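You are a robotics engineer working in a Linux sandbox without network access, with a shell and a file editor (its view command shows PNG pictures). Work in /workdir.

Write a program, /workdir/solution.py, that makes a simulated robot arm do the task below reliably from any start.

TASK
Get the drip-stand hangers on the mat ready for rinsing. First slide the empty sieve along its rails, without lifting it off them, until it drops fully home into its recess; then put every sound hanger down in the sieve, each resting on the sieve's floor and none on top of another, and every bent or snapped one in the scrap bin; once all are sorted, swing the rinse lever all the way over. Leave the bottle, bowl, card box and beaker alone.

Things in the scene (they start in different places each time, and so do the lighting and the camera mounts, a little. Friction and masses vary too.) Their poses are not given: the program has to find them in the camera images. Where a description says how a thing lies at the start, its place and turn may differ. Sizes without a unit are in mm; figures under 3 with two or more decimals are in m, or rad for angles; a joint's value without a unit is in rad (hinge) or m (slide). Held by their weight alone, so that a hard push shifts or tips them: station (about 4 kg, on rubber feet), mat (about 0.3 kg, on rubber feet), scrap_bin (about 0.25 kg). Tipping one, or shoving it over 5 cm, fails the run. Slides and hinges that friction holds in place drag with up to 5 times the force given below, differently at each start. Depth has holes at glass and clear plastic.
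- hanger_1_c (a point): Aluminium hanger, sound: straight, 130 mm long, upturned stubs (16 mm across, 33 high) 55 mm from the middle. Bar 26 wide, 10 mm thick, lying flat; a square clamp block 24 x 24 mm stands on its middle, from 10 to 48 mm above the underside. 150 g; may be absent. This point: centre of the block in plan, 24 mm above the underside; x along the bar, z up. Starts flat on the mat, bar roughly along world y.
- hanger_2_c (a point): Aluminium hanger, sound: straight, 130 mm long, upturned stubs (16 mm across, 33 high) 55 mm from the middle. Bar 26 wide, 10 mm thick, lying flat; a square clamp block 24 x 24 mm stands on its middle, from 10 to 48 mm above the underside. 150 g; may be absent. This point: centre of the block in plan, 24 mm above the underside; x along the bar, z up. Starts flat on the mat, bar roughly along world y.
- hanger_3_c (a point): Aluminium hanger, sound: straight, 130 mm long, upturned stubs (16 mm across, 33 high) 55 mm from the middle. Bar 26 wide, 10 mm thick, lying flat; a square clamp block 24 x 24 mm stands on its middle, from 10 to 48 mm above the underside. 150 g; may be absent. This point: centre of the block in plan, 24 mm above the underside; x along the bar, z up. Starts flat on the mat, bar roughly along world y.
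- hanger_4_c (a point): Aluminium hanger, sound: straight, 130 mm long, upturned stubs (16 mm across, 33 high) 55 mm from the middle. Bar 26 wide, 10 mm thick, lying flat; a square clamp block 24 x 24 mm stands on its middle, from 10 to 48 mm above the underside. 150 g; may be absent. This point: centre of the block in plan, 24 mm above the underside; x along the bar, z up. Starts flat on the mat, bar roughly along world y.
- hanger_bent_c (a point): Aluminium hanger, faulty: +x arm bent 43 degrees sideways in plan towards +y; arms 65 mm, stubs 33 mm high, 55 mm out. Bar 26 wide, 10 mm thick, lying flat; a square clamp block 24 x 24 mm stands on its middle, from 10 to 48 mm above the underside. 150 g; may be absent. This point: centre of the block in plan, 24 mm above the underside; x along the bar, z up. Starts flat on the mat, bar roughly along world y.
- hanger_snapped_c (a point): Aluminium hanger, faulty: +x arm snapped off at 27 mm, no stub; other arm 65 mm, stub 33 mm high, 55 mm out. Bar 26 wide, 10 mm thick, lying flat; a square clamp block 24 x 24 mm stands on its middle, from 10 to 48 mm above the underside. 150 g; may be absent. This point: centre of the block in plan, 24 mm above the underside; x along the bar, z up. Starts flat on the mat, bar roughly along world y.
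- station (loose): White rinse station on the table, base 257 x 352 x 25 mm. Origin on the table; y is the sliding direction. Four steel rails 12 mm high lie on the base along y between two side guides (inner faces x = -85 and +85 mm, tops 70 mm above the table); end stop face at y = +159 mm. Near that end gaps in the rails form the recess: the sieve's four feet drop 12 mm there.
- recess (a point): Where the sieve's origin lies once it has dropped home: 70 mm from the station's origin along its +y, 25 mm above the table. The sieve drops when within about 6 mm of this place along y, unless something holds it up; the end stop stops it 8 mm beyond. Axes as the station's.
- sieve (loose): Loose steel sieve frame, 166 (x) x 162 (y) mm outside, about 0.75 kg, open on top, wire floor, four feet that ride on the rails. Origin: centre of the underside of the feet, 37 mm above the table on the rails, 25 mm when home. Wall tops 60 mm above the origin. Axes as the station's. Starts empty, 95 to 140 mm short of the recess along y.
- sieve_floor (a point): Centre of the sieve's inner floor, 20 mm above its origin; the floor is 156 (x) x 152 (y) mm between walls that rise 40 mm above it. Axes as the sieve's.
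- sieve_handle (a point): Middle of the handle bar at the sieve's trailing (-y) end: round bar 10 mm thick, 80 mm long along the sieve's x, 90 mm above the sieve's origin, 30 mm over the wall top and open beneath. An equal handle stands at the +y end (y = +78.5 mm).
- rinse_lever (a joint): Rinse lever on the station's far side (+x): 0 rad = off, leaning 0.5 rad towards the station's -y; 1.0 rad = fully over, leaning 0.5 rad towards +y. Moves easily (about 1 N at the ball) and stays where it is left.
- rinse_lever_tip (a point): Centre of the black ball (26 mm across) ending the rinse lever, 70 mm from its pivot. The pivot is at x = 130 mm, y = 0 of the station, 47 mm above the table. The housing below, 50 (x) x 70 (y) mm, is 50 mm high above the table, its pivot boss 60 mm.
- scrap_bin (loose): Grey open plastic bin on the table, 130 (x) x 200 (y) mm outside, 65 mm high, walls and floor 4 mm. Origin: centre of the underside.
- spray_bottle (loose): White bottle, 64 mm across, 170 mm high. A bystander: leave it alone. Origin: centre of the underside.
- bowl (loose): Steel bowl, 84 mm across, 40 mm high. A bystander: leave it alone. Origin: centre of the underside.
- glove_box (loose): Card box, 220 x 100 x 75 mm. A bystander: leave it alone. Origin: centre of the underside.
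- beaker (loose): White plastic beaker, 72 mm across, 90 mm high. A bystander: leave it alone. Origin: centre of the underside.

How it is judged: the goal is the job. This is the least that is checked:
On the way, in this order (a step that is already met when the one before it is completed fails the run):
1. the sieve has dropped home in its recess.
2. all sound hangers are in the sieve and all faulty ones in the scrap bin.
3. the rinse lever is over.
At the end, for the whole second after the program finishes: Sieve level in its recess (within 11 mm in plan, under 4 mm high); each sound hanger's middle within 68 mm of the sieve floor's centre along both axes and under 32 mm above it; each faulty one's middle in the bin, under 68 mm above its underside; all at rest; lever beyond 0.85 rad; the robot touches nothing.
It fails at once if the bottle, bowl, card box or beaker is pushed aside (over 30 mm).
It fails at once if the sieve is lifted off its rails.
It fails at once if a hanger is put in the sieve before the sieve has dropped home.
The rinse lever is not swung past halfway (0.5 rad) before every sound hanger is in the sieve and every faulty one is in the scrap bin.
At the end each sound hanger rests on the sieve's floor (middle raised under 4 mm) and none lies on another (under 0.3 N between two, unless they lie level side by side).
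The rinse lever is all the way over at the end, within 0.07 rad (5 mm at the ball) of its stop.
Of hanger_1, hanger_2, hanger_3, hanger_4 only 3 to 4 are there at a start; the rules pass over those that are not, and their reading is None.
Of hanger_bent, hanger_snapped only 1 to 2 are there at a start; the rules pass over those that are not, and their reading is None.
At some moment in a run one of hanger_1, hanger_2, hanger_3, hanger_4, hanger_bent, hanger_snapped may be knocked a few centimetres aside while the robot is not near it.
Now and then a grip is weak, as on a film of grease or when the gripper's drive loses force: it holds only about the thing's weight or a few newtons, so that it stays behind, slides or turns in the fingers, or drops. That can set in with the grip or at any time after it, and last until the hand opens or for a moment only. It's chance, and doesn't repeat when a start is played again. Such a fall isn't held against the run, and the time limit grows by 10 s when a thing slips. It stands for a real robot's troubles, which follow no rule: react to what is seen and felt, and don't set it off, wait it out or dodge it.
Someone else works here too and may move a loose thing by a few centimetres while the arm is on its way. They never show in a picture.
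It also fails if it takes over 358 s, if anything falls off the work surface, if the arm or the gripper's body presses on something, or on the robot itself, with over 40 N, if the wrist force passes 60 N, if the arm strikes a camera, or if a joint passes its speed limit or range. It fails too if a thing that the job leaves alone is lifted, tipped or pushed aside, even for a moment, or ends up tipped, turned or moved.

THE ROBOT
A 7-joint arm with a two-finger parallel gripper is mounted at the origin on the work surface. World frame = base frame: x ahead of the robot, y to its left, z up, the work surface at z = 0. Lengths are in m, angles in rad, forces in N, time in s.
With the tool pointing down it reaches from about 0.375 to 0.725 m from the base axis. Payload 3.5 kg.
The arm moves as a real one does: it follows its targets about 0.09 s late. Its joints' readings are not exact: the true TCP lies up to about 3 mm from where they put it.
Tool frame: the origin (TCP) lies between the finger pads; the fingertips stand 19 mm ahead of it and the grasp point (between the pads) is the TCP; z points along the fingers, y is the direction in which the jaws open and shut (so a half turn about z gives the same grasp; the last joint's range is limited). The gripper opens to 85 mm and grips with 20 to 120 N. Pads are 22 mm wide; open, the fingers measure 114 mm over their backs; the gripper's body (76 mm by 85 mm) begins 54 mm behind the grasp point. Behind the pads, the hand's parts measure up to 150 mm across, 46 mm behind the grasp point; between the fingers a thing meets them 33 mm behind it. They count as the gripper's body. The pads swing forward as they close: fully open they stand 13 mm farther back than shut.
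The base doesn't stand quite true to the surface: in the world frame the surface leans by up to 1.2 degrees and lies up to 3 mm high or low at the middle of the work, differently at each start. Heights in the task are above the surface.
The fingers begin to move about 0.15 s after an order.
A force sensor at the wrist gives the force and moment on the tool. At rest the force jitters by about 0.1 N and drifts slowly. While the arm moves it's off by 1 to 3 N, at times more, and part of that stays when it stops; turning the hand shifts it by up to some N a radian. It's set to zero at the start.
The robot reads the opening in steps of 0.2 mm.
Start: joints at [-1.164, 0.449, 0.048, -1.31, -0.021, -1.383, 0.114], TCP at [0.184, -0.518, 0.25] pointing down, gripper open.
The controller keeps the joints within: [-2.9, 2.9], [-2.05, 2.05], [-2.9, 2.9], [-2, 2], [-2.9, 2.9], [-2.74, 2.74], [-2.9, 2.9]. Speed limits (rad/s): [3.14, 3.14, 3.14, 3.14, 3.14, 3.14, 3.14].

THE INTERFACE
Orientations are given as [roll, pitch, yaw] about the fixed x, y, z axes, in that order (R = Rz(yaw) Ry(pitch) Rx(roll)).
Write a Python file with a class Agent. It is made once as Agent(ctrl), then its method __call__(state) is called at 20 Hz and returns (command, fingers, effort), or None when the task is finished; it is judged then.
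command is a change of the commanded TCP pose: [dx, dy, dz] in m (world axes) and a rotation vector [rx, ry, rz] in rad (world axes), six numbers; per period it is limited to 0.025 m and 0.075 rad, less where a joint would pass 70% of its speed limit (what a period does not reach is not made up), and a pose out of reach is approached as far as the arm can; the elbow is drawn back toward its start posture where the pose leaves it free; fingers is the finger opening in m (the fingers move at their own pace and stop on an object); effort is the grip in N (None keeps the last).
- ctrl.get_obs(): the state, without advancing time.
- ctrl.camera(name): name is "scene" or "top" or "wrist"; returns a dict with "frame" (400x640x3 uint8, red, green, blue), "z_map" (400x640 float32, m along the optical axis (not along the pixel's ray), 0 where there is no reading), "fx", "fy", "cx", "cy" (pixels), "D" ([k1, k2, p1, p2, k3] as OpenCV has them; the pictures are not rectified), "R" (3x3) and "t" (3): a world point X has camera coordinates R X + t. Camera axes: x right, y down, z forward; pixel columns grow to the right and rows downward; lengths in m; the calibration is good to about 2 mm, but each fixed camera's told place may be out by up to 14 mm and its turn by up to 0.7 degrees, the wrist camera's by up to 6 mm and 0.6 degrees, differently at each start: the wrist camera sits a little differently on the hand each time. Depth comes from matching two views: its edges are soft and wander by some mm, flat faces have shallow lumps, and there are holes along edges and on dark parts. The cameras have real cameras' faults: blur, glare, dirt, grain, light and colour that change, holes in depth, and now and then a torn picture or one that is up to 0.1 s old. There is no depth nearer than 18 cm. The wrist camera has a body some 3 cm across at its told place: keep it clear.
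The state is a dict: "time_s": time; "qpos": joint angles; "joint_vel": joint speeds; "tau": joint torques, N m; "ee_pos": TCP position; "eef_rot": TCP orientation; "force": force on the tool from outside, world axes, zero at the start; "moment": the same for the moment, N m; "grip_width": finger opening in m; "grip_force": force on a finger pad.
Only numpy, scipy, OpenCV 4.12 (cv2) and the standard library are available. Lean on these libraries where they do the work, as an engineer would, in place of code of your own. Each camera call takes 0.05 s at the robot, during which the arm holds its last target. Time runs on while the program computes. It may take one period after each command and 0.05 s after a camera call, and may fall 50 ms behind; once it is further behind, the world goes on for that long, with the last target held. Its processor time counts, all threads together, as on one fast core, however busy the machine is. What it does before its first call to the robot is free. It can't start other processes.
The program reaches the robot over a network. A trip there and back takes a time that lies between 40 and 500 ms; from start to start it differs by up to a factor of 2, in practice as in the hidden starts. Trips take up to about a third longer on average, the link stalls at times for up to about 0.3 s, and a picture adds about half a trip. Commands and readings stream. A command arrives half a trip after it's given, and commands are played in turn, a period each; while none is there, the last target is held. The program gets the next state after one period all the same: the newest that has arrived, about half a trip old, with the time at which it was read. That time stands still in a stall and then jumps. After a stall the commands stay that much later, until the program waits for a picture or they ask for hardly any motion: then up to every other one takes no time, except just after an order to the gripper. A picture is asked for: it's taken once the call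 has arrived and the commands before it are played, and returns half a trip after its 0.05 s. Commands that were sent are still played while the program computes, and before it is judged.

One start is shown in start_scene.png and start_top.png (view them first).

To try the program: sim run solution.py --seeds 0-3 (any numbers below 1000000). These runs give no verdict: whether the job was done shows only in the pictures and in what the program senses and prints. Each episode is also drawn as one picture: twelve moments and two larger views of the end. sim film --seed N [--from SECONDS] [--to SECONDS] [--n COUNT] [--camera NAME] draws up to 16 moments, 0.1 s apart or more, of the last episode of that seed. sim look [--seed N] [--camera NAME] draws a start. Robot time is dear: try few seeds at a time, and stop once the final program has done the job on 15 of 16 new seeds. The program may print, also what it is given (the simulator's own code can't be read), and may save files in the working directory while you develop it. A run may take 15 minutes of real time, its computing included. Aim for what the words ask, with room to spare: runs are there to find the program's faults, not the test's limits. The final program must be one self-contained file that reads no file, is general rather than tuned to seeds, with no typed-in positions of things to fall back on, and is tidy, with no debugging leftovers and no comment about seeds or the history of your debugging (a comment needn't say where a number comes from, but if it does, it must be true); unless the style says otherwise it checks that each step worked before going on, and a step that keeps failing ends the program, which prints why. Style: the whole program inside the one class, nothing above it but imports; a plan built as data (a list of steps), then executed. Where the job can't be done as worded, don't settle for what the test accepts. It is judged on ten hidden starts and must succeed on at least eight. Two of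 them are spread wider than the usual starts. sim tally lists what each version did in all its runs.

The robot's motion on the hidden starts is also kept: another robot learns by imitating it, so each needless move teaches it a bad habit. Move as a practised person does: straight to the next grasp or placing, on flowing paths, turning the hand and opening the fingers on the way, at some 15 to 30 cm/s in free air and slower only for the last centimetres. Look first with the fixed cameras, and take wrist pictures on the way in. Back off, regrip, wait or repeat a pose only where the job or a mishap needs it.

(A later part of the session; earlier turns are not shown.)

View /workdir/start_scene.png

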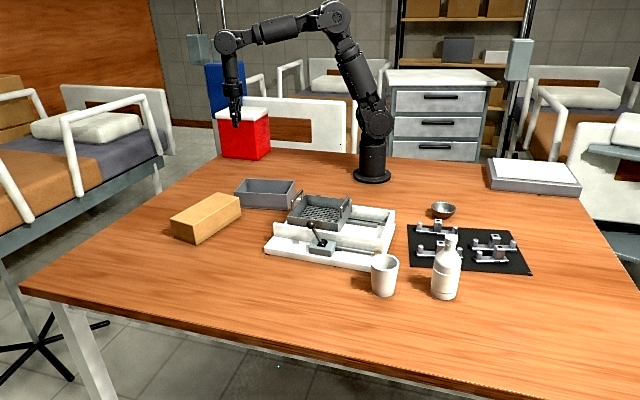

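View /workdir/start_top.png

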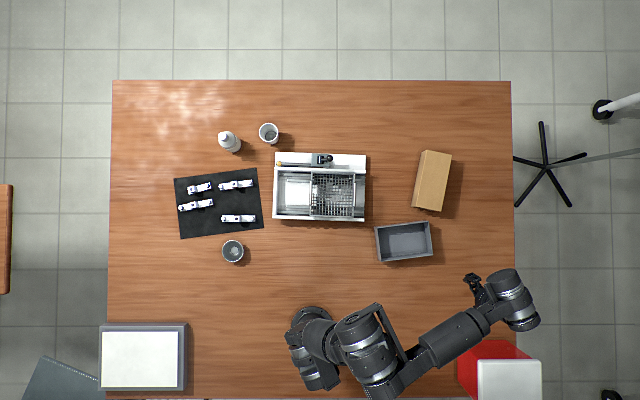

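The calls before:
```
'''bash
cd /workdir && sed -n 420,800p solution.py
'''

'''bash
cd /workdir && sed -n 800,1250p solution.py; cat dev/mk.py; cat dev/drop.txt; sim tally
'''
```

```text
        if box is self.sieve and gap < self.LEAST_GAP and hanger.origin and self.contents(box):
            print("No room in the sieve: putting the hanger back to make some")
            point, hand = hanger.origin
            dropped = yield from self.travel(self.above(point, self.CRUISE), hand, self.drop_guard)
            if dropped:
                return self.after_drop(hanger, dropped)
            return (yield from self.set_down(hanger, point, hand, sag)) or self.repair([
                self.step("make room", self.make_room), self.step("sort a hanger", self.sort, hanger, tries=7)])
        trouble = yield from self.set_down(hanger, point, hand, sag)
        if not trouble:
            hanger.placed = True
            self.taken |= self.strips_under(hanger)
        return trouble

    def set_down(self, hanger, point, hand, sag):
        """Lower the hanger, allowing for its sag in the fingers, and let go."""
        up = np.array([0, 0, 1.0])
        hanger.held_p = hanger.held_p + [0, 0, sag]
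        point = point - hand.apply([0, 0, sag])
        bumped = self.force_guard(6.0, axis=up)
        event = yield from self.move(
            [(point + 0.085 * up, hand, self.NEAR_SPEED), (point + 0.012 * up, hand, 0.1),
             (point, hand, self.TOUCH_SPEED)], lambda state: self.drop_guard(state) or bumped(state), blend=0.35)
        if event and self.drop_guard(event):
            return self.after_drop(hanger, event)
        if event:
            yield from self.yield_to(event)
        hanger.p, hanger.R = point + hand.apply(hanger.held_p), hand * hanger.held_R
        dropped = yield from self.open_jaws(hanger.opening)
        if dropped or self.pos[2] - point[2] > 0.006:
            hanger.fallen = True
            return "it may not lie as it should"

    def take_stock(self):
        """Look into the sieve with an empty hand and find each hanger that was put there."""
        yield from self.travel(*self.viewpoint(self.sieve, self.hand(self.yaw(self.sieve.R))), jaws=self.JAWS_BLOCK)
        view = yield from self.wrist_view()
        if not self.find_box(view, self.sieve):
            return "the sieve is not to be seen"
        if not self.sieve_is_home():
            return "the sieve is out of its recess"
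        for hanger in self.contents(self.sieve):
            hanger.lost = self.refit(view, hanger).score < 0.4
        for hanger in self.contents(self.sieve):
            found = hanger.lost and self.find_hanger(view, hanger)
            if found and found.kind == hanger.kind:
                hanger.p, hanger.R, hanger.lost = found.p, found.R, False

    def after_drop(self, hanger, state):
        self.jaws = hanger.opening
        if hanger.origin and np.linalg.norm(state["ee_pos"] - hanger.origin[0]) < 0.08:
            return "it stayed behind"
        hanger.p, hanger.fallen = np.array(state["ee_pos"]), True
        return "it slipped from the fingers"

    def open_jaws(self, opening):
        """Let go; tells whether the jaws were shut on nothing meanwhile."""
        self.jaws, empty = opening, False
        for _ in range(6):
            yield self.command()
            empty = empty or bool(self.drop_guard(self.state))
        return empty

    def destination(self, hanger):
        return self.sieve if hanger.kind == "sound" else self.bin

    def contents(self, box):
        return [h for h in self.hangers if h.placed and self.destination(h) is box]

    def widths_to_come(self, besides):
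        """The widths of the other hangers that are still to go where this one goes."""
        return [np.ptp(self.shapes[h.kind].corners[:, 1]) for h in self.hangers
                if h is not besides and not h.placed and self.destination(h) is self.destination(besides)]

    def strips_under(self, hanger):
        x = self.to_local(self.sieve, self.outline(hanger))[:, 0] + self.INSIDE["sieve"][0]
        middles = (np.arange(len(self.taken)) + 0.5) * self.STRIP
        return (middles > x.min()) & (middles < x.max()) & self.is_within(hanger, self.sieve)

    def share_out(self, taken, widths):
        """Deal hangers of these widths to the sieve's free lanes, evenly spaced.

        Returns the least gap left, and the far edge and the gap of the first hanger.
        """
        if not widths:
            return np.inf, None, None
        runs = np.flatnonzero(np.diff(np.r_[True, taken, True])).reshape(-1, 2)
        lanes = runs * self.STRIP - self.INSIDE["sieve"][0] if len(runs) else np.zeros((1, 2))
        free, counts, chosen = np.diff(lanes)[:, 0], np.zeros(len(lanes)), []
        for width in widths:
            chosen.append(np.argmax((free - width) / (counts + 2)))
            free[chosen[-1]] -= width
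            counts[chosen[-1]] += 1
        gaps = (free / (counts + 1))[chosen]
        return gaps.min(), lanes[chosen[0], 1] - gaps[0], gaps[0]

    def resting_hand(self, hanger, box):
        """The hand orientation, nearest to upright, that lays the held hanger flat along the box's y."""
        lying = [Rotation.from_euler("xz", [roll, self.yaw(box.R) + turn])
                 for roll in np.arange(4) * np.pi / 2 for turn in (-np.pi / 2, np.pi / 2)]
        return min((R * hanger.held_R.inv() for R in lying),
                   key=lambda R: (R * self.hand(0.0).inv()).magnitude() + 3 * R.apply([0, 0, 1])[2])

    def berth(self, hanger, view):
        """The hand pose that rests the held hanger on free floor, and the gap left beside it."""
        box = self.destination(hanger)
        hand = self.resting_hand(hanger, box)
        for _ in range(4):
            if box is self.sieve:
                point, turned, gap = self.lane_in_sieve(hanger, hand)
            else:
                point, turned, gap = self.spot_in_bin(hanger, hand, view)
            pointing = hand.apply([0, 0, 1])
            wrist = point - self.HAND_LENGTH * pointing
            if np.hypot(*wrist[:2]) > min(self.NEAR_REACH, np.hypot(*point[:2]) - 0.01):
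                break
            hand = Rotation.align_vectors([[0, 0, -1]], [pointing])[0] ** 0.5 * hand    # too near to lean so far
        point[2] -= self.load(hanger, turned)[:, 2].min()
        walls = self.to_world(box, self.shapes[box.kind].skin)
        while not self.is_clear(turned.inv().apply(walls - point), hanger.opening + 0.006):
            point[2] += 0.004       # an awkward grip has to let go from higher up
        return point, turned, gap

    def load(self, hanger, hand):
        """Points on the held hanger and the opened fingers, measured from the TCP."""
        shape, back = self.shapes[hanger.kind], hanger.opening / 2 + 0.015
        body = hanger.held_R.apply(np.vstack([shape.corners, shape.skin[::8]])) + hanger.held_p
        return hand.apply(np.vstack([body, list(product((-0.011, 0.011), (-back, back), [0]))]))

    def lane_in_sieve(self, hanger, hand):
        half_x, _, floor = self.INSIDE["sieve"]
        body = self.sieve.R.inv().apply(self.load(hanger, hand))
        low, high = body.min(axis=0), body.max(axis=0)
        widths = [high[0] - low[0], *self.widths_to_come(hanger)]
        for count in range(len(widths), 0, -1):      # leave room for as many of the others as will fit
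            _, far, gap = self.share_out(self.taken, widths[:count])
            if gap > self.LEAST_GAP:
                break
        x = np.clip(far, -half_x + widths[0] + self.LEAST_GAP, half_x - self.LEAST_GAP) - high[0]
        return self.to_world(self.sieve, [x, -(low[1] + high[1]) / 2, floor]), hand, gap

    def spot_in_bin(self, hanger, hand, view):
        """The place and turn with most room around; toward a far corner if more scrap is to come."""
        half_x, half_y, floor = self.INSIDE["bin"]
        corner = np.array([half_x, half_y])
        free = np.ones(np.rint(2 * corner / self.STRIP).astype(int), bool)
        if view:
            local = self.to_local(self.bin, view.points)
            raised = local[(local[:, 2] > floor + 0.006) & (np.abs(local[:, :2]) < corner - 0.005).all(axis=1)]
            counts = np.histogram2d(*raised[:, :2].T, free.shape, np.c_[-corner, corner])[0]
            free = ndimage.uniform_filter(counts, 3) < 0.5
        room = (ndimage.distance_transform_edt(np.pad(free, 1))[1:-1, 1:-1] - 0.5) * self.STRIP
        spots = np.array(list(product(*(np.arange(0.012 - h, h - 0.012, 0.004) for h in corner))))
        radius = np.hypot(*self.to_world(self.bin, np.c_[spots, spots[:, 0] * 0])[:, :2].T)
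        appeal = np.minimum(radius - self.NEAR_REACH, 0) * 0.2 + (
            spots @ [0.05, -0.02] if self.widths_to_come(hanger) else -0.01 * np.hypot(*spots.T))
        best = None
        for turn in (0.0, 0.3, -0.3, 0.6, -0.6):
            turned = Rotation.from_euler("z", turn) * hand
            cells = (spots[:, None] + self.bin.R.inv().apply(self.load(hanger, turned))[:, :2] + corner) / self.STRIP
            gaps = ndimage.map_coordinates(room, cells.transpose(2, 0, 1) - 0.5, order=0, cval=-1).min(axis=1)
            merit = np.minimum(gaps, 0.012) + appeal - 0.01 * abs(turn)
            if best is None or merit.max() > best[0]:
                best = merit.max(), spots[merit.argmax()], turned, gaps[merit.argmax()]
            if best[3] > 0.008:
                break
        _, spot, turned, gap = best
        rest = floor if gap > 0.002 else floor + 0.052       # with no room it is let go above what is there
        return self.to_world(self.bin, [*spot, rest]), turned, gap

    def is_within(self, hanger, box):
        return np.all(np.abs(self.to_local(box, hanger.p)[:2]) < self.INSIDE[box.kind][:2])

    def rests_in_place(self, hanger):
        box = self.destination(hanger)
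        half_x, half_y, floor = self.INSIDE[box.kind]
        middle = self.to_local(box, self.to_world(hanger, [0, 0, 0.024]))
        if box is self.bin:
            return abs(middle[0]) < half_x and abs(middle[1]) < half_y and middle[2] < 0.055
        axes = np.abs((box.R.inv() * hanger.R).as_matrix()[2])
        lowest = self.to_local(box, self.outline(hanger))[:, 2].min()
        return (np.abs(middle[:2]).max() < 0.067 and axes[0] < 0.05 and axes.max() > 0.985
                and lowest < floor + 0.004)

    def sieve_is_home(self):
        offset = self.to_local(self.station, self.sieve.p) - self.RECESS
        tilt = (self.station.R.inv() * self.sieve.R).apply([0, 0, 1])[:2]
        return abs(offset[1]) < 0.011 and offset[2] < 0.005 and np.abs(tilt).max() < 0.035

    def ball(self, angle):
        return self.PIVOT + self.LEVER_ARM * np.array([0, np.sin(angle - 0.5), np.cos(angle - 0.5)])

    # ---------------------------------------------------------------- motion

    def command(self, pos=None, rot=None):
        change = np.zeros(6)
        if pos is not None:
            change = np.r_[pos - self.pos, (rot * self.rot.inv()).as_rotvec()]
            self.pos, self.rot = pos, rot
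        return change, self.jaws, self.GRIP_FORCE

    def hold(self, periods):
        for _ in range(periods):
            yield self.command()

    def move(self, legs, watch=None, blend=0.5, jaws=None):
        """Flow through (place, orientation, speed) legs, rounding corners over `blend` seconds.

        Stops early, returning the state, when watch(state) objects. The opening
        changes to `jaws` once the fingers are above everything.
        """
        origin = self.rot
        knots = np.array([np.r_[self.pos, 0, 0, 0]] +
                         [np.r_[p, (R * origin.inv()).as_rotvec()] for p, R, _ in legs])
        spans = np.diff(knots, axis=0)
        times = np.r_[0, np.cumsum(np.maximum(
            np.linalg.norm(spans[:, :3], axis=1) / [speed for _, _, speed in legs],
            np.linalg.norm(spans[:, 3:], axis=1) / self.TURN_SPEED) + 1e-6)]
        if times[-1] < 0.02:
            return None
        window = signal.windows.hann(int(blend / self.PERIOD) + 1)
        ticks = np.arange(2 - len(window), times[-1] / self.PERIOD + len(window) - 1) * self.PERIOD
        path = np.column_stack([np.convolve(np.interp(ticks, times, k), window / window.sum(), "valid")
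                                for k in knots.T])
        for pose in path:
            if jaws and pose[2] > self.above(pose, self.HOVER - 0.01)[2]:
                self.jaws = jaws
            yield self.command(pose[:3], Rotation.from_rotvec(pose[3:]) * origin)
            if watch and watch(self.state):
                return self.state
        return None

    def travel(self, goal, hand, watch=None, jaws=None):
        """Go through free air: up out of whatever is around, then over to the goal."""
        way = (goal - self.pos) * [1, 1, 0]
        distance = np.linalg.norm(way)
        way /= max(distance, 1e-6)
        room = np.linalg.norm((self.pos - self.sieve.p)[:2]) - 0.19     # before the sieve's handles matter
        clear = self.above(self.pos, 0.125 if room > 0.02 else self.CRUISE - 0.02)
        crest = self.above(self.pos + way * np.clip(room, 0.01, max(min(0.08, distance / 2), 0.01)), self.CRUISE)
        legs = [(clear, self.rot, 0.2)] if self.pos[2] < clear[2] else []

        reached = np.clip((self.tall - self.pos) @ way, 0, distance)
        beside = np.abs(self.rot.inv().apply((self.tall - self.pos - reached[:, None] * way) * [1, 1, 0]))
        in_the_way = (beside[:, 0] < 0.05) & (beside[:, 1] < 0.09) & (self.tall[:, 2] > self.above(self.pos, 0.125)[2])
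        if distance > 0.05 and in_the_way.any():
            over = self.tall[in_the_way, 2].max() + 0.075
            legs = [(np.r_[(self.pos + way * s)[:2], over], self.rot, self.FREE_SPEED) for s in np.clip(
                [reached[in_the_way].min() - 0.03, reached[in_the_way].max() + 0.1], 0, distance)]
            legs.insert(0, (np.r_[self.pos[:2], max(clear[2], self.pos[2])], self.rot, 0.2))
        elif distance > 0.1 and self.pos[2] < crest[2] - 0.01:
            legs.append((crest, self.rot, self.FREE_SPEED))

        start = legs[-1][0] if legs else self.pos
        line = goal - start
        share = -(start[:2] @ line[:2]) / max(line[:2] @ line[:2], 1e-9)
        nearest = start + share * line
        if 0.2 < share < 0.8 and np.hypot(*nearest[:2]) < self.NEAR_REACH:     # swing wide of the base
            nearest[:2] *= self.NEAR_REACH / np.hypot(*nearest[:2])
            legs.append((nearest, (hand * self.rot.inv()) ** share * self.rot, self.FREE_SPEED))
        return (yield from self.move(legs + [(goal, hand, self.FREE_SPEED)], watch, jaws=jaws))

    def yield_to(self, state):
        """Take back the commands that ran on after a contact."""
        yield from self.move([(np.array(state["ee_pos"]), self.rot, self.FREE_SPEED)], blend=0.1)

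    def force_guard(self, limit, axis=None):
        rest = np.array(self.state["force"])

        def guard(state):
            change = state["force"] - rest
            return (np.linalg.norm(change) if axis is None else change @ axis) > limit
        return guard

    def drop_guard(self, state):
        return state if state["grip_width"] < self.held_width - 0.005 else None

    @staticmethod
    def hand(yaw, lean=0.0, slope=0.0):
        """Pointing down, jaws along y at yaw 0; lean tips the wrist and its camera back toward the base."""
        return Rotation.from_euler("ZXY", [yaw, -slope, -lean]) * Rotation.from_euler("x", np.pi)

    def above(self, p, height):
        return np.r_[p[:2], self.table @ np.r_[p[:2], 1] + height]

    def viewpoint(self, thing, hand, height=CRUISE):
        """A pose from which the wrist camera has the thing in mid-picture."""
        back = -hand.apply([0, 0, 1]) * (height - 0.05) - hand.apply([0, self.CAMERA[1] / 2, 0])
        return self.above(thing.p + back, height), hand

    # -------------------------------------------------------------- pictures

    def unproject(self, name, cam, stride):
        if name not in self.rays:
            v, u = np.indices(cam["z_map"].shape, np.float32)[:, ::stride, ::stride]
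            K = np.array([[cam["fx"], 0, cam["cx"]], [0, cam["fy"], cam["cy"]], [0, 0, 1]])
            flat = cv2.undistortPoints(np.dstack([u, v]).reshape(-1, 1, 2), K, np.array(cam["D"]))
            self.rays[name] = np.dstack([flat.reshape(*u.shape, 2), np.ones_like(u)])
        return self.rays[name]

    def top_view(self):
        """Points over the work area, set level with the table."""
        cam = self.ctrl.camera("top")
        depth = cam["z_map"]
        points = ((self.unproject("top", cam, 1) * depth[..., None])[depth > 0] - cam["t"]) @ cam["R"]
        points = points[(np.abs(points[:, 0] - 0.55) < 0.36) & (np.abs(points[:, 1]) < 0.66)]
        basis = np.c_[points[:, :2], np.ones(len(points))]
        heights = points[:, 2] - np.median(points[:, 2])
        for band in (0.025, 0.012, 0.006, 0.005):
            flat = np.abs(heights) < band
            plane = np.linalg.lstsq(basis[flat][::5], points[flat, 2][::5], rcond=None)[0]
            heights = points[:, 2] - basis @ plane
        if self.table is None:
            self.table = np.r_[plane[:2], -0.55 * plane[0]]
        points = points + self.top_shift
        points[:, 2] = basis @ self.table + heights
        return SimpleNamespace(points=points, heights=heights, level=0.0)

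    def wrist_view(self):
        """Let the arm settle, then take a wrist picture."""
        yield from self.hold(3)
        cam = self.ctrl.camera("wrist")
        self.state = self.ctrl.get_obs()
        slip = self.state["ee_pos"] - self.pos
        if np.abs(self.state["joint_vel"]).max() < 0.03:
            turn = Rotation.from_euler("xyz", self.state["eef_rot"]) * self.rot.inv()
            trust = 0.6 if np.linalg.norm(slip) < 0.004 else 1.0
            self.pos, self.rot = self.pos + trust * slip, turn ** trust * self.rot
        return self.digest(cam)

    def digest(self, cam):
        """Surface points without the smear along edges, and points in the air just outside edges."""
        depth, t = cam["z_map"], cam["t"] - self.mount_error
        rays = self.unproject("wrist", cam, 2)
        steady = (depth > 0) & (cv2.morphologyEx(depth, cv2.MORPH_GRADIENT, np.ones((3, 3))) < 0.006)
        nearest = cv2.erode(np.where(steady, depth, 9).astype(np.float32), np.ones((9, 9)))[::2, ::2]
        steady, sparse = steady[::2, ::2], depth[::2, ::2]
        edge = steady & (sparse - nearest > 0.018)
        points = (rays[steady] * sparse[steady][:, None] - t) @ cam["R"]
        air = (rays[edge] * (nearest[edge][:, None] + 0.003) - t) @ cam["R"]
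        heights = points[:, 2] - points[:, :2] @ self.table[:2] - self.table[2]
        low = heights[np.abs(heights) < 0.016]
        level = np.percentile(low, 30) if len(low) > 0.04 * len(heights) else 0.0
        return SimpleNamespace(points=points, air=air, heights=heights - level, level=level,
                               cam=cam, t=t)

    def height_map(self, view, centre, cells):
        """Highest point in each cell, out to `cells` each way from the centre, and which were seen."""
        size = 2 * np.ones(2, int) * cells + 1
        index = np.rint((view.points[:, :2] - centre[:2]) / self.CELL).astype(int) + cells
        inside = ((index >= 0) & (index < size)).all(axis=1) & (view.heights < 0.2)
        grid = np.full(size.prod(), -1, np.float32)
        np.maximum.at(grid, index[inside] @ [size[1], 1], view.heights[inside].astype(np.float32))
        grid = grid.reshape(size)
        seen = grid > -0.03
        return np.where(seen, grid, 0), seen.astype(np.float32)

    @staticmethod
    def smoothed(grid, seen, sigma):
        return cv2.GaussianBlur(grid, (0, 0), sigma) / np.maximum(cv2.GaussianBlur(seen, (0, 0), sigma), 0.2)

    # ---------------------------------------------------------------- shapes

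    def build_shapes(self):
        """Each shape is a union of boxes (x0, x1, y0, y1, z0, z1[, rounding[, turn]]), in mm."""
        def mirrored(box, axis):
            other = list(box)
            other[2 * axis:2 * axis + 2] = -box[2 * axis + 1], -box[2 * axis]
            return [box, tuple(other)]

        def arm(turn):
            return [(0, 65, -13, 13, 0, 10, 0, turn), (47.5, 62.5, -7.5, 7.5, 2, 33, 3, turn)]

        stem = [(-12, 12, -12, 12, 2, 48), *arm(180)]
        boxes = {
            "sound": stem + arm(0),
            "bent": stem + arm(43),
            "snapped": stem + [(0, 27, -13, 13, 0, 10)],
            "bin": [(-65, 65, -100, 100, 0, 4), *mirrored((61, 65, -100, 100, 0, 65), 0),
                    *mirrored((-65, 65, 96, 100, 0, 65), 1)],
            "sieve": [*mirrored((78, 83, -81, 81, 16, 60), 0), *mirrored((-83, 83, 76, 81, 16, 60), 1),
```

```text
            "sieve": [*mirrored((78, 83, -81, 81, 16, 60), 0), *mirrored((-83, 83, 76, 81, 16, 60), 1),
                      *mirrored((-45, 45, 73.5, 83.5, 85, 95, 5), 1), (-78, 78, -76, 76, 19, 19.5)],
            "station": [(-97, 160, -176, 176, 0, 25), *mirrored((85, 97, -172, 171, 0, 70), 0),
                        (-97, 97, 159, 171, 0, 70), (105, 155, -35, 35, 0, 50),
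                        *mirrored((44, 56, -172, 123, 0, 37), 0), *mirrored((68, 80, -172, -30, 0, 37), 0)],
        }
        return {kind: self.build_shape(kind, parts) for kind, parts in boxes.items()}

    def build_shape(self, kind, boxes):
        table = np.array([(*box, 0, 0)[:8] for box in boxes], float)
        limits = table[:, :6].reshape(-1, 3, 2) / 1000
        shape = SimpleNamespace(centres=limits.mean(axis=2), halves=np.diff(limits)[..., 0] / 2,
                                rounding=table[:, 6] / 1000, templates={},
                                turns=Rotation.from_euler("z", table[:, 7:], degrees=True).as_matrix())
        pitch = 0.004 if kind in self.KINDS else 0.008
        corners, skin, normals = [], [], []
        for centre, half, turn in zip(shape.centres, shape.halves, shape.turns):
            corners.append((centre + half * list(product((-1, 1), repeat=3))) @ turn.T)
            for axis, sign in product(range(3), (-1, 1)):
                spans = [np.linspace(-1, 1, int(2 * h / pitch) + 1) * h * (2 * h >= pitch)
                         for h in np.maximum(half - 0.003, 0)]
                spans[axis] = [sign * half[axis]]
                face = (centre + np.array(list(product(*spans)))) @ turn.T
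                skin.append(face)
                normals.append(np.tile(sign * turn[:, axis], (len(face), 1)))
        shape.corners, skin, normals = np.vstack(corners), np.vstack(skin), np.vstack(normals)
        outer = self.distance(shape, skin + 0.001 * normals) > 0.0005
        if kind == "sieve":
            outer &= skin[:, 2] > 0.021      # the camera sees through the wire floor
        shape.skin, shape.normals = skin[outer], normals[outer]

        # A plan of heights, 2 mm to the pixel, and the part of it that is compared with pictures.
        margin = {"sieve": 0.04, "station": 0.03, "bin": 0.014}.get(kind, 0.008)
        shape.cells = int((np.linalg.norm(shape.corners[:, :2], axis=1).max() + margin) / self.CELL) + 2
        x, y = (np.indices((4 * shape.cells + 1,) * 2) - 2 * shape.cells) * self.CELL / 2
        plan, weight = np.zeros((2, *x.shape), np.float32)
        for centre, half, turn in zip(shape.centres, shape.halves, shape.turns):
            outside = (np.abs((np.dstack([x, y, 0 * x]) @ turn - centre)) - half)[..., :2].max(axis=2)
            plan = np.maximum(plan, (outside < 0.002) * np.float32(centre[2] + half[2]))
            weight[outside < margin + 0.002] = 1
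        if kind == "sieve":
            plan[(np.abs(x) > 0.085) & (np.abs(x) < 0.099)] = 0.035      # the station's side guides
            weight[np.abs(x) > 0.11] = 0
        if kind == "station":
            weight[(np.abs(x) < 0.088) & (np.abs(y) < 0.158)] = 0
        if kind in self.KINDS:
            weight[np.hypot(x, y) < 0.02] = 1
            for turn in (0, np.radians(43)):     # wherever another kind has an arm
                out, across = x * np.cos(turn) + y * np.sin(turn), y * np.cos(turn) - x * np.sin(turn)
                weight[(out > 0) & (out < 0.066) & (np.abs(across) < 0.014)] = 1
        shape.plan, shape.weight = cv2.GaussianBlur(plan, (0, 0), 1.2), weight
        return shape

    def template(self, shape, yaw):
        key = round(np.degrees(yaw))
        if key not in shape.templates:
            warp = cv2.getRotationMatrix2D((2 * shape.cells,) * 2, key, 0.5)
            warp[:, 2] -= shape.cells
            shape.templates[key] = [cv2.warpAffine(image, warp, (2 * shape.cells + 1,) * 2)
                                    for image in (shape.plan, shape.weight)]
        return shape.templates[key]

    @staticmethod
    def distance(shape, points):
        """Signed distance from points, given in the shape's frame, to its surface."""
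        rounding = shape.rounding[:, None]
        excess = np.abs(shape.turns.transpose(0, 2, 1) @ points.T - shape.centres[..., None]) \
            - (shape.halves - rounding)[..., None]
        outside = np.sqrt(np.square(np.maximum(excess, 0)).sum(axis=1))
        return (outside + np.minimum(excess.max(axis=1), 0) - rounding).min(axis=0)

    @staticmethod
    def facing_distance(shape, points, eye):
        """Distance to the nearest face turned to the eye, so that a thin wall's back attracts nothing."""
        unturn, halves = shape.turns.transpose(0, 2, 1), (shape.halves - shape.rounding[:, None])[..., None]
        local = unturn @ points.T - shape.centres[..., None]
        eye = (unturn @ eye - shape.centres)[..., None]
        beside = np.square(np.maximum(np.abs(local) - halves, 0))
        squares = beside.sum(axis=1, keepdims=True) - beside + np.square(local - np.sign(eye) * halves)
        squares = (squares + (np.abs(eye) < halves)).min(axis=1)
        return np.abs(np.sqrt(np.abs(squares)) - shape.rounding[:, None]).min(axis=0)

    @staticmethod
    def to_world(thing, points):
        return np.asarray(points) @ thing.R.as_matrix().T + thing.p

    @staticmethod
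    def to_local(thing, points):
        return (points - thing.p) @ thing.R.as_matrix()

    @staticmethod
    def yaw(rotation):
        x, y, _ = rotation.apply([1, 0, 0])
        return np.arctan2(y, x)

    def outline(self, thing):
        return self.to_world(thing, self.shapes[thing.kind].corners)

    # ------------------------------------------------------------ perception

    def match(self, view, kind, near, reach, yaws, base=0.0):
        """Coarse pose of a level thing standing `base` above the table: the best fitting height plan."""
        shape, steps = self.shapes[kind], np.rint(np.ones(2) * reach / self.CELL).astype(int)
        grid, seen = self.height_map(view, near, shape.cells + steps)
        grid = (self.smoothed(grid, seen, 0.6) - np.float32(base)) * seen
        best = None
        for yaw in yaws:
            plan, weight = self.template(shape, yaw)
            observed, expected, cross, cover = (cv2.matchTemplate(a, b, cv2.TM_CCORR) for a, b in (
                (grid * grid, weight), (seen, weight * plan * plan), (grid, weight * plan), (seen, weight)))
            doubt = 0.1 * weight.sum()          # little overlap must not pass for a good fit
            misfit = (observed + expected - 2 * cross + doubt * 0.025 ** 2) / (np.maximum(cover, 0) + doubt)
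            cell = np.unravel_index(misfit.argmin(), misfit.shape)
            if best is None or misfit[cell] < best[0]:
                best = misfit[cell], near[:2] + (np.array(cell) - steps) * self.CELL, yaw
        slope = Rotation.from_rotvec([self.table[1], -self.table[0], 0])
        return SimpleNamespace(kind=kind, p=self.above(best[1], base + view.level), lever=0.0,
                               R=slope * Rotation.from_euler("z", best[2]), misfit=np.sqrt(max(best[0], 0)),
                               placed=False, fallen=False, seen=False, lost=False)

    def refine(self, view, thing, gates):
        """Fit the shape to the wrist picture's points, taking those within each gate in turn.

        The first round keeps the tilt as guessed; later ones have all six freedoms.
        """
        shape, p, R = self.shapes[thing.kind], thing.p, thing.R
        count = 600 if thing.kind in self.KINDS else 1400
        low, high = shape.corners.min(axis=0) - 0.01, shape.corners.max(axis=0) + 0.01
        clouds = [view.points, view.air]
        if thing.kind == "station":
            clouds = [c[(np.abs(self.to_local(self.sieve, c)) > [0.084, 0.084, 0.1]).any(axis=1)] for c in clouds]
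        for round_, gate in enumerate(gates):
            pose = SimpleNamespace(kind=thing.kind, p=p, R=R)
            eye = self.to_local(pose, -view.t @ view.cam["R"])
            ground = self.outline(pose)[:, 2].min() + (-0.01 if thing.kind in self.INSIDE else 0.007)
            solid, air = (self.to_local(pose, c[c[:, 2] > ground]) for c in clouds)
            solid, air = (self.thinned(c[((c > low) & (c < high)).all(axis=1)], 4 * count) for c in (solid, air))
            solid = self.thinned(solid[self.facing_distance(shape, solid, eye) < gate], count)
            air = self.thinned(air[self.distance(shape, air) < gate], count // 3)
            if len(solid) < 40:
                break
            # Turns are scaled to shift a point 65 mm out as far as the same amount of travel does.
            freedoms = np.diag([1, 1, 1, 15, 15, 15])[[0, 1, 2, 5] if round_ == 0 else slice(None)]

            def residuals(x):
                change = x @ freedoms
                turn = cv2.Rodrigues(change[3:])[0]
                return np.r_[self.facing_distance(shape, (solid - change[:3]) @ turn, eye),
                             np.minimum(self.distance(shape, (air - change[:3]) @ turn), 0), 0.5 * x]
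            change = optimize.least_squares(residuals, np.zeros(len(freedoms)), loss="cauchy", f_scale=gate / 4,
                                            x_scale=0.002, ftol=2e-3, gtol=None, max_nfev=10).x @ freedoms
            p, R = p + R.apply(change[:3]), R * Rotation.from_rotvec(change[3:])
        return p, R

    @staticmethod
    def thinned(points, most):
        return points[::len(points) // most + 1]

    @staticmethod
    def project(view, points):
        """Pixels and camera coordinates of world points."""
        cam = view.cam
        local = points @ cam["R"].T + view.t
        return local[:, :2] / local[:, 2:] * [cam["fx"], cam["fy"]] + [cam["cx"], cam["cy"]], local

    def evidence(self, view, thing):
        """Shares of the thing's facing surface that the wrist picture confirms and that it sees through."""
        shape = self.shapes[thing.kind]
        pixels, local = self.project(view, self.to_world(thing, shape.skin))
        normals = shape.normals @ (view.cam["R"] @ thing.R.as_matrix()).T
        facing = np.sum(local * normals, axis=1) < -0.35 * np.linalg.norm(local, axis=1)
        depth = ndimage.map_coordinates(view.cam["z_map"], pixels[facing, ::-1].T, order=0)
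        beyond, count = (depth - local[facing, 2])[depth > 0], max(facing.sum(), 1)
        return np.sum(np.abs(beyond) < 0.004) / count, np.sum(beyond > 0.005) / count

    def settle(self, view, thing, gates=(0.009, 0.004)):
        """Refine a guess in place and rate it; 1 is a thing fully seen and matched."""
        thing.p, thing.R = self.refine(view, thing, gates)
        thing.confirmed, thing.refuted = self.evidence(view, thing)
        thing.score = thing.confirmed - 2 * thing.refuted
        return thing

    def follow(self, view, box, bases=(0.0,)):
        """Find the sieve or the bin at its last pose or near it; what lies in it moves with it."""
        found = self.settle(view, SimpleNamespace(kind=box.kind, p=box.p, R=box.R), (0.005, 0.003))
        if found.confirmed < 0.2 or found.refuted > 0.1 * found.confirmed:
            yaws = self.yaw(box.R) + np.radians(np.arange(-16, 17, 4))
            for reach, base in product((0.032, 0.072), bases):
                guess = self.match(view, box.kind, box.p, reach, yaws, base)
                found = max(found, self.settle(view, guess), key=lambda f: f.score)
                if found.confirmed > 0.2 and found.refuted < 0.1 * found.confirmed:
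                    break
        if found.confirmed < 0.15 or found.refuted > 0.25 * found.confirmed:
            return False
        turn = Rotation.from_euler("z", self.yaw(found.R) - self.yaw(box.R))
        for hanger in self.contents(box):
            hanger.p, hanger.R = found.p + turn.apply(hanger.p - box.p), turn * hanger.R
        box.p, box.R = found.p, found.R
        return True

    def find_station(self, view):
        """Find the sieve, then the station beneath it by trying places along the rails."""
        last = self.to_local(self.station, self.sieve.p)
        if not self.follow(view, self.sieve, (0.025, 0.037) if last[1] > 0.04 else (0.037,)):
            return False
        level = Rotation.from_euler("z", self.yaw(self.sieve.R) - self.yaw(self.station.R)) * self.station.R
        self.station.p = self.sieve.p - level.apply(last)
        guesses = [SimpleNamespace(kind="station", R=level, p=self.sieve.p - level.apply([0, y, z]))
                   for y in last[1] + np.arange(-0.048, 0.049, 0.004)
                   for z in ((0.025, 0.031, 0.037) if abs(y - self.RECESS[1]) < 0.012 else (0.037,))]
        found = self.settle(view, max(guesses, key=lambda g: np.dot(self.evidence(view, g), [1, -2])),
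                            (0.006, 0.005, 0.003))
        if found.confirmed < 0.05 or found.refuted > 0.15 * found.confirmed:
            return False
        self.station.p, self.station.R = found.p, found.R
        return True

    def find_box(self, view, box):
        """Find the bin, or the sieve and which strips of its floor are seen to be taken or free."""
        if box is self.bin:
            return self.follow(view, box)
        if not self.find_station(view):
            return False
        half_x, half_y, floor = self.INSIDE["sieve"]
        x, y, z = (self.to_local(box, view.points) - [0, 0, floor]).T
        cells = dict(bins=(len(self.taken), 10), range=((-half_x, half_x), (0.006 - half_y, half_y - 0.006)))
        raised = (z > 0.006) & (np.abs(x) < half_x - 0.004)
        hidden = (np.histogram2d(x, y, **cells)[0] > 0).mean(axis=1) < 0.65
        covered = np.histogram2d(x[raised], y[raised], **cells)[0].sum(axis=1) > 10
        self.taken = ndimage.binary_opening(self.taken & hidden | covered, np.ones(3))
        return True

    def sag(self, view, hanger):
        """How far the held hanger has slid toward the fingertips, from the outline of its far side."""
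        body = hanger.held_R.apply(self.shapes[hanger.kind].corners) + hanger.held_p
        stem = self.project(view, self.pos + self.rot.apply(body[:8]))[0]
        top = int(stem[:, 1].min()) - 50
        close = (view.cam["z_map"][top:top + 76] < 0.2).astype(np.uint8)
        close = cv2.erode(cv2.morphologyEx(close, cv2.MORPH_OPEN, np.ones((7, 7))), np.ones((3, 3)))

        def mismatch(shift):
            pixels = self.project(view, self.pos + self.rot.apply(body + shift))[0] - [0, top]
            drawn = np.zeros_like(close)
            for part in np.rint(16 * pixels).astype(np.int32).reshape(-1, 8, 2):
                cv2.fillConvexPoly(drawn, cv2.convexHull(part), 1, shift=4)
            return np.count_nonzero(drawn != close)
        shift = np.zeros(3)
        for step, slides, offsets in ((0.002, range(-1, 15), range(-6, 7)), (0.0007, range(-3, 4), range(-4, 5))):
            shift = min((shift + step * np.array([x / 2, 0, z]) for z in slides for x in offsets), key=mismatch)
        return max(shift[2] - 0.001, 0.0)

    def adopt_arm_frame(self):
        """Carry what the top camera found over to where the wrist camera puts the station."""
        self.top_shift = (self.station.p - self.top_station) * [1, 1, 0]
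        self.table[2] += self.station.p[2] - self.above(self.station.p, 0)[2]
        self.top_station = None
        self.tall = self.tall + self.top_shift
        self.clutter = [p + self.top_shift for p in self.clutter]
        for thing in (self.bin, *self.hangers):
            thing.p = self.above(thing.p + self.top_shift, 0)

    def on_open_table(self, points):
        free = np.ones(len(points), bool)
        for thing in (self.station, self.bin):
            corners, local = self.shapes[thing.kind].corners[:, :2], self.to_local(thing, points)[:, :2]
            free &= ((local < corners.min(axis=0) - 0.03) | (local > corners.max(axis=0) + 0.03)).any(axis=1)
        return free

    def guess_hangers(self, view, spot, base):
        """The best coarse pose of each kind of hanger standing at the spot."""
        return [self.match(view, kind, spot, 0.004, np.radians(np.arange(0, 180 if kind == "sound" else 360, 8)),
                           base) for kind in self.KINDS]

    @staticmethod
    def is_new(spot, known, radius):
        return all(np.linalg.norm((spot - p)[:2]) > radius for p in known)

    def lumps(self, view):
        """Tops of hanger-high, compact things that the top camera sees on the open table."""
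        middle, cells = np.array([0.55, 0.0]), 170
        grid, seen = self.height_map(view, middle, cells)
        smooth = self.smoothed(grid, seen, 1.5)
        peaks = (smooth == ndimage.maximum_filter(smooth, 9)) & (smooth > 0.016) & (smooth < 0.065) \
            & (smooth - ndimage.grey_opening(smooth, 15) > 0.012) & (ndimage.uniform_filter(seen, 11) > 0.5) \
            & (ndimage.maximum_filter(grid, 13) < 0.09)
        spots = np.array([self.above(middle + (cell - cells) * self.CELL, smooth[tuple(cell)])
                          for cell in np.argwhere(peaks)]).reshape(-1, 3)
        return spots[self.on_open_table(spots) & (np.abs(np.hypot(*spots[:, :2].T) - 0.59) < 0.29)]

    def loose_hangers(self, view):
        """Hangers standing on the open table, from the top camera."""
        guesses = [min(self.guess_hangers(view, spot, 0.0), key=lambda g: g.misfit) for spot in self.lumps(view)
                   if spot[2] > self.above(spot, 0.036)[2] and self.is_new(spot, self.clutter, 0.02)]
        return [g for g in guesses if g.misfit < 0.0135]

    def upright_hangers(self, view, near, reach, known=()):
        """Yield the hangers standing in a wrist picture, nearest first, found by their blocks."""
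        cells = int(reach / self.CELL) + 10
        grid, _ = self.height_map(view, near, cells)
        grid = ndimage.grey_closing(grid, 2)
        tops = cv2.morphologyEx(grid, cv2.MORPH_OPEN, cv2.getStructuringElement(cv2.MORPH_ELLIPSE, (5, 5)))
        labels, count = ndimage.label((tops - ndimage.grey_opening(grid, 11) > 0.024) & (tops > 0.042))
        index = np.arange(1, count + 1)
        spots = [(near[:2] + (np.array(cell) - cells) * self.CELL, top) for cell, top in zip(
            ndimage.center_of_mass(labels > 0, labels, index), ndimage.maximum(tops, labels, index))]
        for spot, top in sorted(spots, key=lambda s: np.linalg.norm(s[0] - near[:2])):
            distance = np.linalg.norm(spot - near[:2])
            if distance > reach or not self.is_new(np.r_[spot, 0], known, min(distance, 0.025)):
                continue
            guesses = self.guess_hangers(view, spot, top - 0.048)
            least = min(g.misfit for g in guesses)
            fits = [self.settle(view, g) for g in guesses if g.misfit < min(1.25 * least, 0.02)]
            best = max(fits, key=lambda f: f.score * len(self.shapes[f.kind].skin), default=None)
            if best and best.score > 0.48:
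                yield best

    def find_hanger(self, view, hanger):
        """The hanger where it last was, else the nearest standing one that is no other, else a tumbled one."""
        if hanger.fallen:
            self.find_neighbours(view, hanger)
        if hanger.seen:
            found = self.settle(view, SimpleNamespace(kind=hanger.kind, p=hanger.p, R=hanger.R))
            if found.score > 0.78 and np.linalg.norm(found.p - hanger.p) < 0.005:
                return found
        others = [h.p for h in self.hangers if h is not hanger and not h.lost]
        for found in self.upright_hangers(view, hanger.p, 0.15, others):
            if found.kind == hanger.kind or not (hanger.fallen and hanger.seen):
                return found
        if not hanger.fallen:
            self.find_neighbours(view, hanger)
        return self.find_tumbled(view, hanger)

    def find_neighbours(self, view, hanger):
        for box in (self.sieve, self.bin):
            if np.linalg.norm((hanger.p - box.p)[:2]) < 0.1:
                self.find_box(view, box)
        for other in self.hangers:
            if other is not hanger and np.linalg.norm((other.p - hanger.p)[:2]) < 0.22:
                other.lost = self.refit(view, other).refuted > 0.25

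    def refit(self, view, hanger):
        """Fit a hanger where it is believed to be, and keep the result if it is good."""
        found = self.settle(view, SimpleNamespace(kind=hanger.kind, p=hanger.p, R=hanger.R))
        if found.score > 0.4:
            hanger.p, hanger.R = found.p, found.R
        return found

    def find_tumbled(self, view, hanger):
        """Look among the raised points that nothing else explains."""
        others = [h for h in self.hangers if h is not hanger and not h.lost]
        cells = 80
        grid, seen = self.height_map(view, hanger.p, cells)
        ground = ndimage.grey_opening(np.where(seen > 0, grid, 0.2), 17)
        cell = np.clip(np.rint((view.points[:, :2] - hanger.p[:2]) / self.CELL).astype(int) + cells, 0, 2 * cells)
        points = view.points[(view.heights > ground[tuple(cell.T)] + 0.005) & (view.heights < 0.17)]
        for thing in (self.station, self.sieve, self.bin, *others):
            points = points[self.distance(self.shapes[thing.kind], self.to_local(thing, points)) > 0.005]
        x, y, z = np.abs(self.to_local(self.sieve, points)).T
        under_floor = (x < 0.085) & (y < 0.085) & (z < 0.025)
        handle_posts = (np.abs(x - 0.04) < 0.009) & (np.abs(y - 0.0785) < 0.008) & (z < 0.095)
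        points = points[~under_floor & ~handle_posts]
        if len(points) < 100:
            return None
        cell = ((points - points.min(axis=0))[:, :2] / self.CELL).astype(int)
        filled = np.zeros(cell.max(axis=0) + 1, bool)
        filled[tuple(cell.T)] = True
        labels = ndimage.label(ndimage.binary_dilation(filled, iterations=2))[0][tuple(cell.T)]
        fits = [self.fit_tumbled(view, hanger.kind, points[labels == k])
                for k in np.flatnonzero(np.bincount(labels) > 150)]
        return max((f for f in fits if f and f.score > 0.45), default=None,
                   key=lambda f: f.score - np.linalg.norm((f.p - hanger.p)[:2]))

    def fit_tumbled(self, view, kind, cluster):
        """Lay the hanger's long axis along the cluster's, try every roll and refine the best."""
        shape = self.shapes[kind]
        cluster = self.thinned(cluster, 120)
        middle, own_middle = cluster.mean(axis=0), shape.skin.mean(axis=0)
        axis, own_axis = (np.linalg.svd(c - c.mean(axis=0), full_matrices=False)[2][0]
                          for c in (cluster, shape.skin))
        if np.ptp(cluster @ axis) > 0.17:
            return None
        shifts = np.array([a * axis + [x, y, z] for a, x, y, z in product(
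            (-0.016, 0, 0.016), (-0.005, 0.005), (-0.005, 0.005), (-0.012, -0.004))])
        guesses = []
        for sign, roll in product((-1, 1), np.radians(np.arange(0, 360, 20))):
            R = Rotation.from_rotvec(roll * axis) * Rotation.align_vectors([sign * axis], [own_axis])[0]
            places = middle + shifts - R.apply(own_middle)
            local = (cluster - places[:, None]).reshape(-1, 3) @ R.as_matrix()
            costs = np.minimum(np.abs(self.distance(shape, local)), 0.012).reshape(len(places), -1).mean(axis=1)
            guesses.append(SimpleNamespace(kind=kind, p=places[costs.argmin()], R=R, cost=costs.min()))
        fits = [self.settle(view, g, (0.014, 0.01, 0.004)) for g in sorted(guesses, key=lambda g: g.cost)[:6]]
        best = max(fits, key=lambda f: f.score)
        fits += [self.settle(view, SimpleNamespace(kind=kind, p=self.to_world(best, [shift, 0, 0]), R=best.R))
                 for shift in (-0.014, 0.014)]
        for fit in fits:
            fit.score *= np.mean(np.abs(self.distance(shape, self.to_local(fit, cluster))) < 0.004)
        return max(fits, key=lambda f: f.score)

    def lever_angle(self, view):
        local = self.to_local(self.station, view.points)
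        radius = np.linalg.norm(local - self.PIVOT, axis=1)
        cap = local[(np.abs(local[:, 0] - self.PIVOT[0]) < 0.02) & (np.abs(radius - 0.077) < 0.012)
                    & (local[:, 2] > 0.1)]
        if len(cap) < 30:
            return None
        centre = optimize.least_squares(
            lambda c: np.linalg.norm(cap - c, axis=1) - self.BALL_RADIUS,
            np.median(cap, axis=0) - [0, 0, 0.01], loss="soft_l1", f_scale=0.001, gtol=None).x
        return 0.5 + np.arcsin(np.clip(centre[1] / self.LEVER_ARM, -1, 1))
# builds a logging wrapper around solution.py
import sys
s=open('/workdir/solution.py').read().replace('class Agent:','class Base:')
s+='''

import pickle, time, os
class Tap:
    def __init__(s,c,a): s.c=c; s.a=a
    def get_obs(s): return s.c.get_obs()
    def camera(s,n):
        c=s.c.camera(n); s.a.pics.append(0); len(s.a.pics)<27 and s.a.put('pic',(n,c,s.a.state['time_s'],s.a.snap())); return c
def f(t): return f"{t.kind} {np.round(t.p*1000,1)} {t.R.as_euler('xyz',degrees=True).round(1)}"
class Agent(Base):
    def __init__(s,c):
        s.pics=[];s.tag=str(int(time.time()*1000)%10**8)+'_%d'%np.random.default_rng().integers(100);s.fb=open(f'/workdir/dev/runs/{s.tag}.pkl','wb');s.ft=open(f'/workdir/dev/runs/{s.tag}.txt','w');print('tag',s.tag);super().__init__(Tap(c,s))
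    def snap(s):
        return pickle.dumps({k:([SimpleNamespace(**{a:b for a,b in vars(h).items() if a!='surroundings'}) for h in s.hangers] if k=='hangers' else getattr(s,k)) for k in('station','sieve','bin','hangers','table','tall','mount_error','top_shift','pos','rot','taken','clutter')})
    def put(s,k,v): pickle.dump((k,v),s.fb); s.fb.flush()
    def say(s,*a): print(f"{s.state['time_s']:.1f}",*a,file=s.ft,flush=True)
    def __call__(s,st):
        try: r=super().__call__(st)
        except Exception:
            import traceback; print(traceback.format_exc()); r=None
        s.put('log',(st,s.pos.copy(),s.jaws))
        if r is None: print([h.kind[:2] for h in s.hangers])
        return r
    def survey(s):
        r=yield from super().survey(); s.top0=s.station.p.copy(); s.say('mount',s.mount_error.round(4),[f(h) for h in s.hangers]); return r
    def settle(s,v,t,*g):
        r=super().settle(v,t,*g); s.say('  fit',len(s.pics)-1,f(r),round(r.confirmed,2),round(r.refuted,2),s.to_local(s.sieve,r.p).round(4)*1000); return r
    def find_station(s,v):
        r=super().find_station(v); s.say('station',r,(s.to_local(s.station,s.sieve.p)*1000).round(1)); return r
    def yield_to(s,st):
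        s.say('CONTACT',st['force'].round(1),((st['ee_pos']-s.pos)*1000).round(1)); yield from super().yield_to(st)
    def lever_angle(s,v):
        r=super().lever_angle(v); s.say('lever',r); print('lever',r); return r
    def free_grasp(s,h):
        r=super().free_grasp(h); s.say('grasp',r and (r[0].round(4),r[1].as_euler('xyz',degrees=True).round(),r[2:])); return r
    def berth(s,h,b):
        r=super().berth(h,b); s.say('berth',(s.to_local(s.destination(h),r[0])*1000).round(1),r[1].as_euler('xyz',degrees=True).round(),round(r[2],4),''.join('.#'[int(t)] for t in s.taken)); return r
    def move(s,legs,*a,**k):
        if max(l[0][2] for l in legs)>.235: print('HIGH',round(s.state['time_s'],1),[l[0].round(2).tolist() for l in legs])
        return (yield from super().move(legs,*a,**k))
    def sag(s,v,h):
        r=super().sag(v,h)
        s.say('sag',r)
        if r>.0055: print('SAG',r,s.state['time_s'])
        return r
'''
if len(sys.argv)>1: s+=open(sys.argv[1]).read()
open('/workdir/dev/logged.py','w').write(s)

_A=Agent
class Agent(_A):
    """dev only: lets go of some hangers in mid-air to exercise the recovery"""
    n=0; t=None; left=0; was=False; rng=np.random.default_rng()
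    def __call__(s,st):
        r=super().__call__(st)
        if r is None: return r
        shut=s.jaws<s.held_width-.005
        if shut and not s.was:
            s.n+=1; s.t=int(s.rng.uniform(32,62)) if s.n in(1,4,6) else None
        s.was=shut
        if shut and s.t is not None:
            s.t-=1
            if s.t==0: s.left=5; print('DROP at',s.pos.round(3),round(st['time_s'],1))
        if s.left>0:
            s.left-=1; return r[0],s.held_width+.008,r[2]
        return r
version 1, dev/grab.py: 8 runs, on seeds 0-7; peak wrist force 0 N, highest fall 0 mm, largest shift of a thing to be left alone 0 mm
version 2, dev/ex.py: 1 runs, on seeds 0; peak wrist force 3 N, highest fall 0 mm, largest shift of a thing to be left alone 0 mm
version 3, dev/logged.py: 1 runs, on seeds 0; peak wrist force 5 N, highest fall 0 mm, largest shift of a thing to be left alone 0 mm
version 4, dev/logged.py: 1 runs, on seeds 0; peak wrist force 62 N, highest fall 2 mm, largest shift of a thing to be left alone 0 mm
version 5, dev/logged.py: 1 runs, on seeds 0; peak wrist force 61 N, highest fall 1 mm, largest shift of a thing to be left alone 0 mm
version 6, dev/logged.py: 4 runs, on seeds 0-3; peak wrist force 11 N, highest fall 3 mm, largest shift of a thing to be left alone 0 mm
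version 7, dev/logged.py: 8 runs, on seeds 0-7; peak wrist force 64 N, highest fall 5 mm, largest shift of a thing to be left alone 0 mm
version 8, dev/logged.py: 8 runs, on seeds 3,8-14; peak wrist force 45 N, highest fall 28 mm, largest shift of a thing to be left alone 0 mm
version 9, dev/logged.py: 6 runs, on seeds 15-20; peak wrist force 61 N, highest fall 136 mm, largest shift of a thing to be left alone 2 mm
version 10, dev/logged.py: 6 runs, on seeds 20-25; peak wrist force 14 N, highest fall 132 mm, largest shift of a thing to be left alone 0 mm
The program as it stands hasn't run.
```

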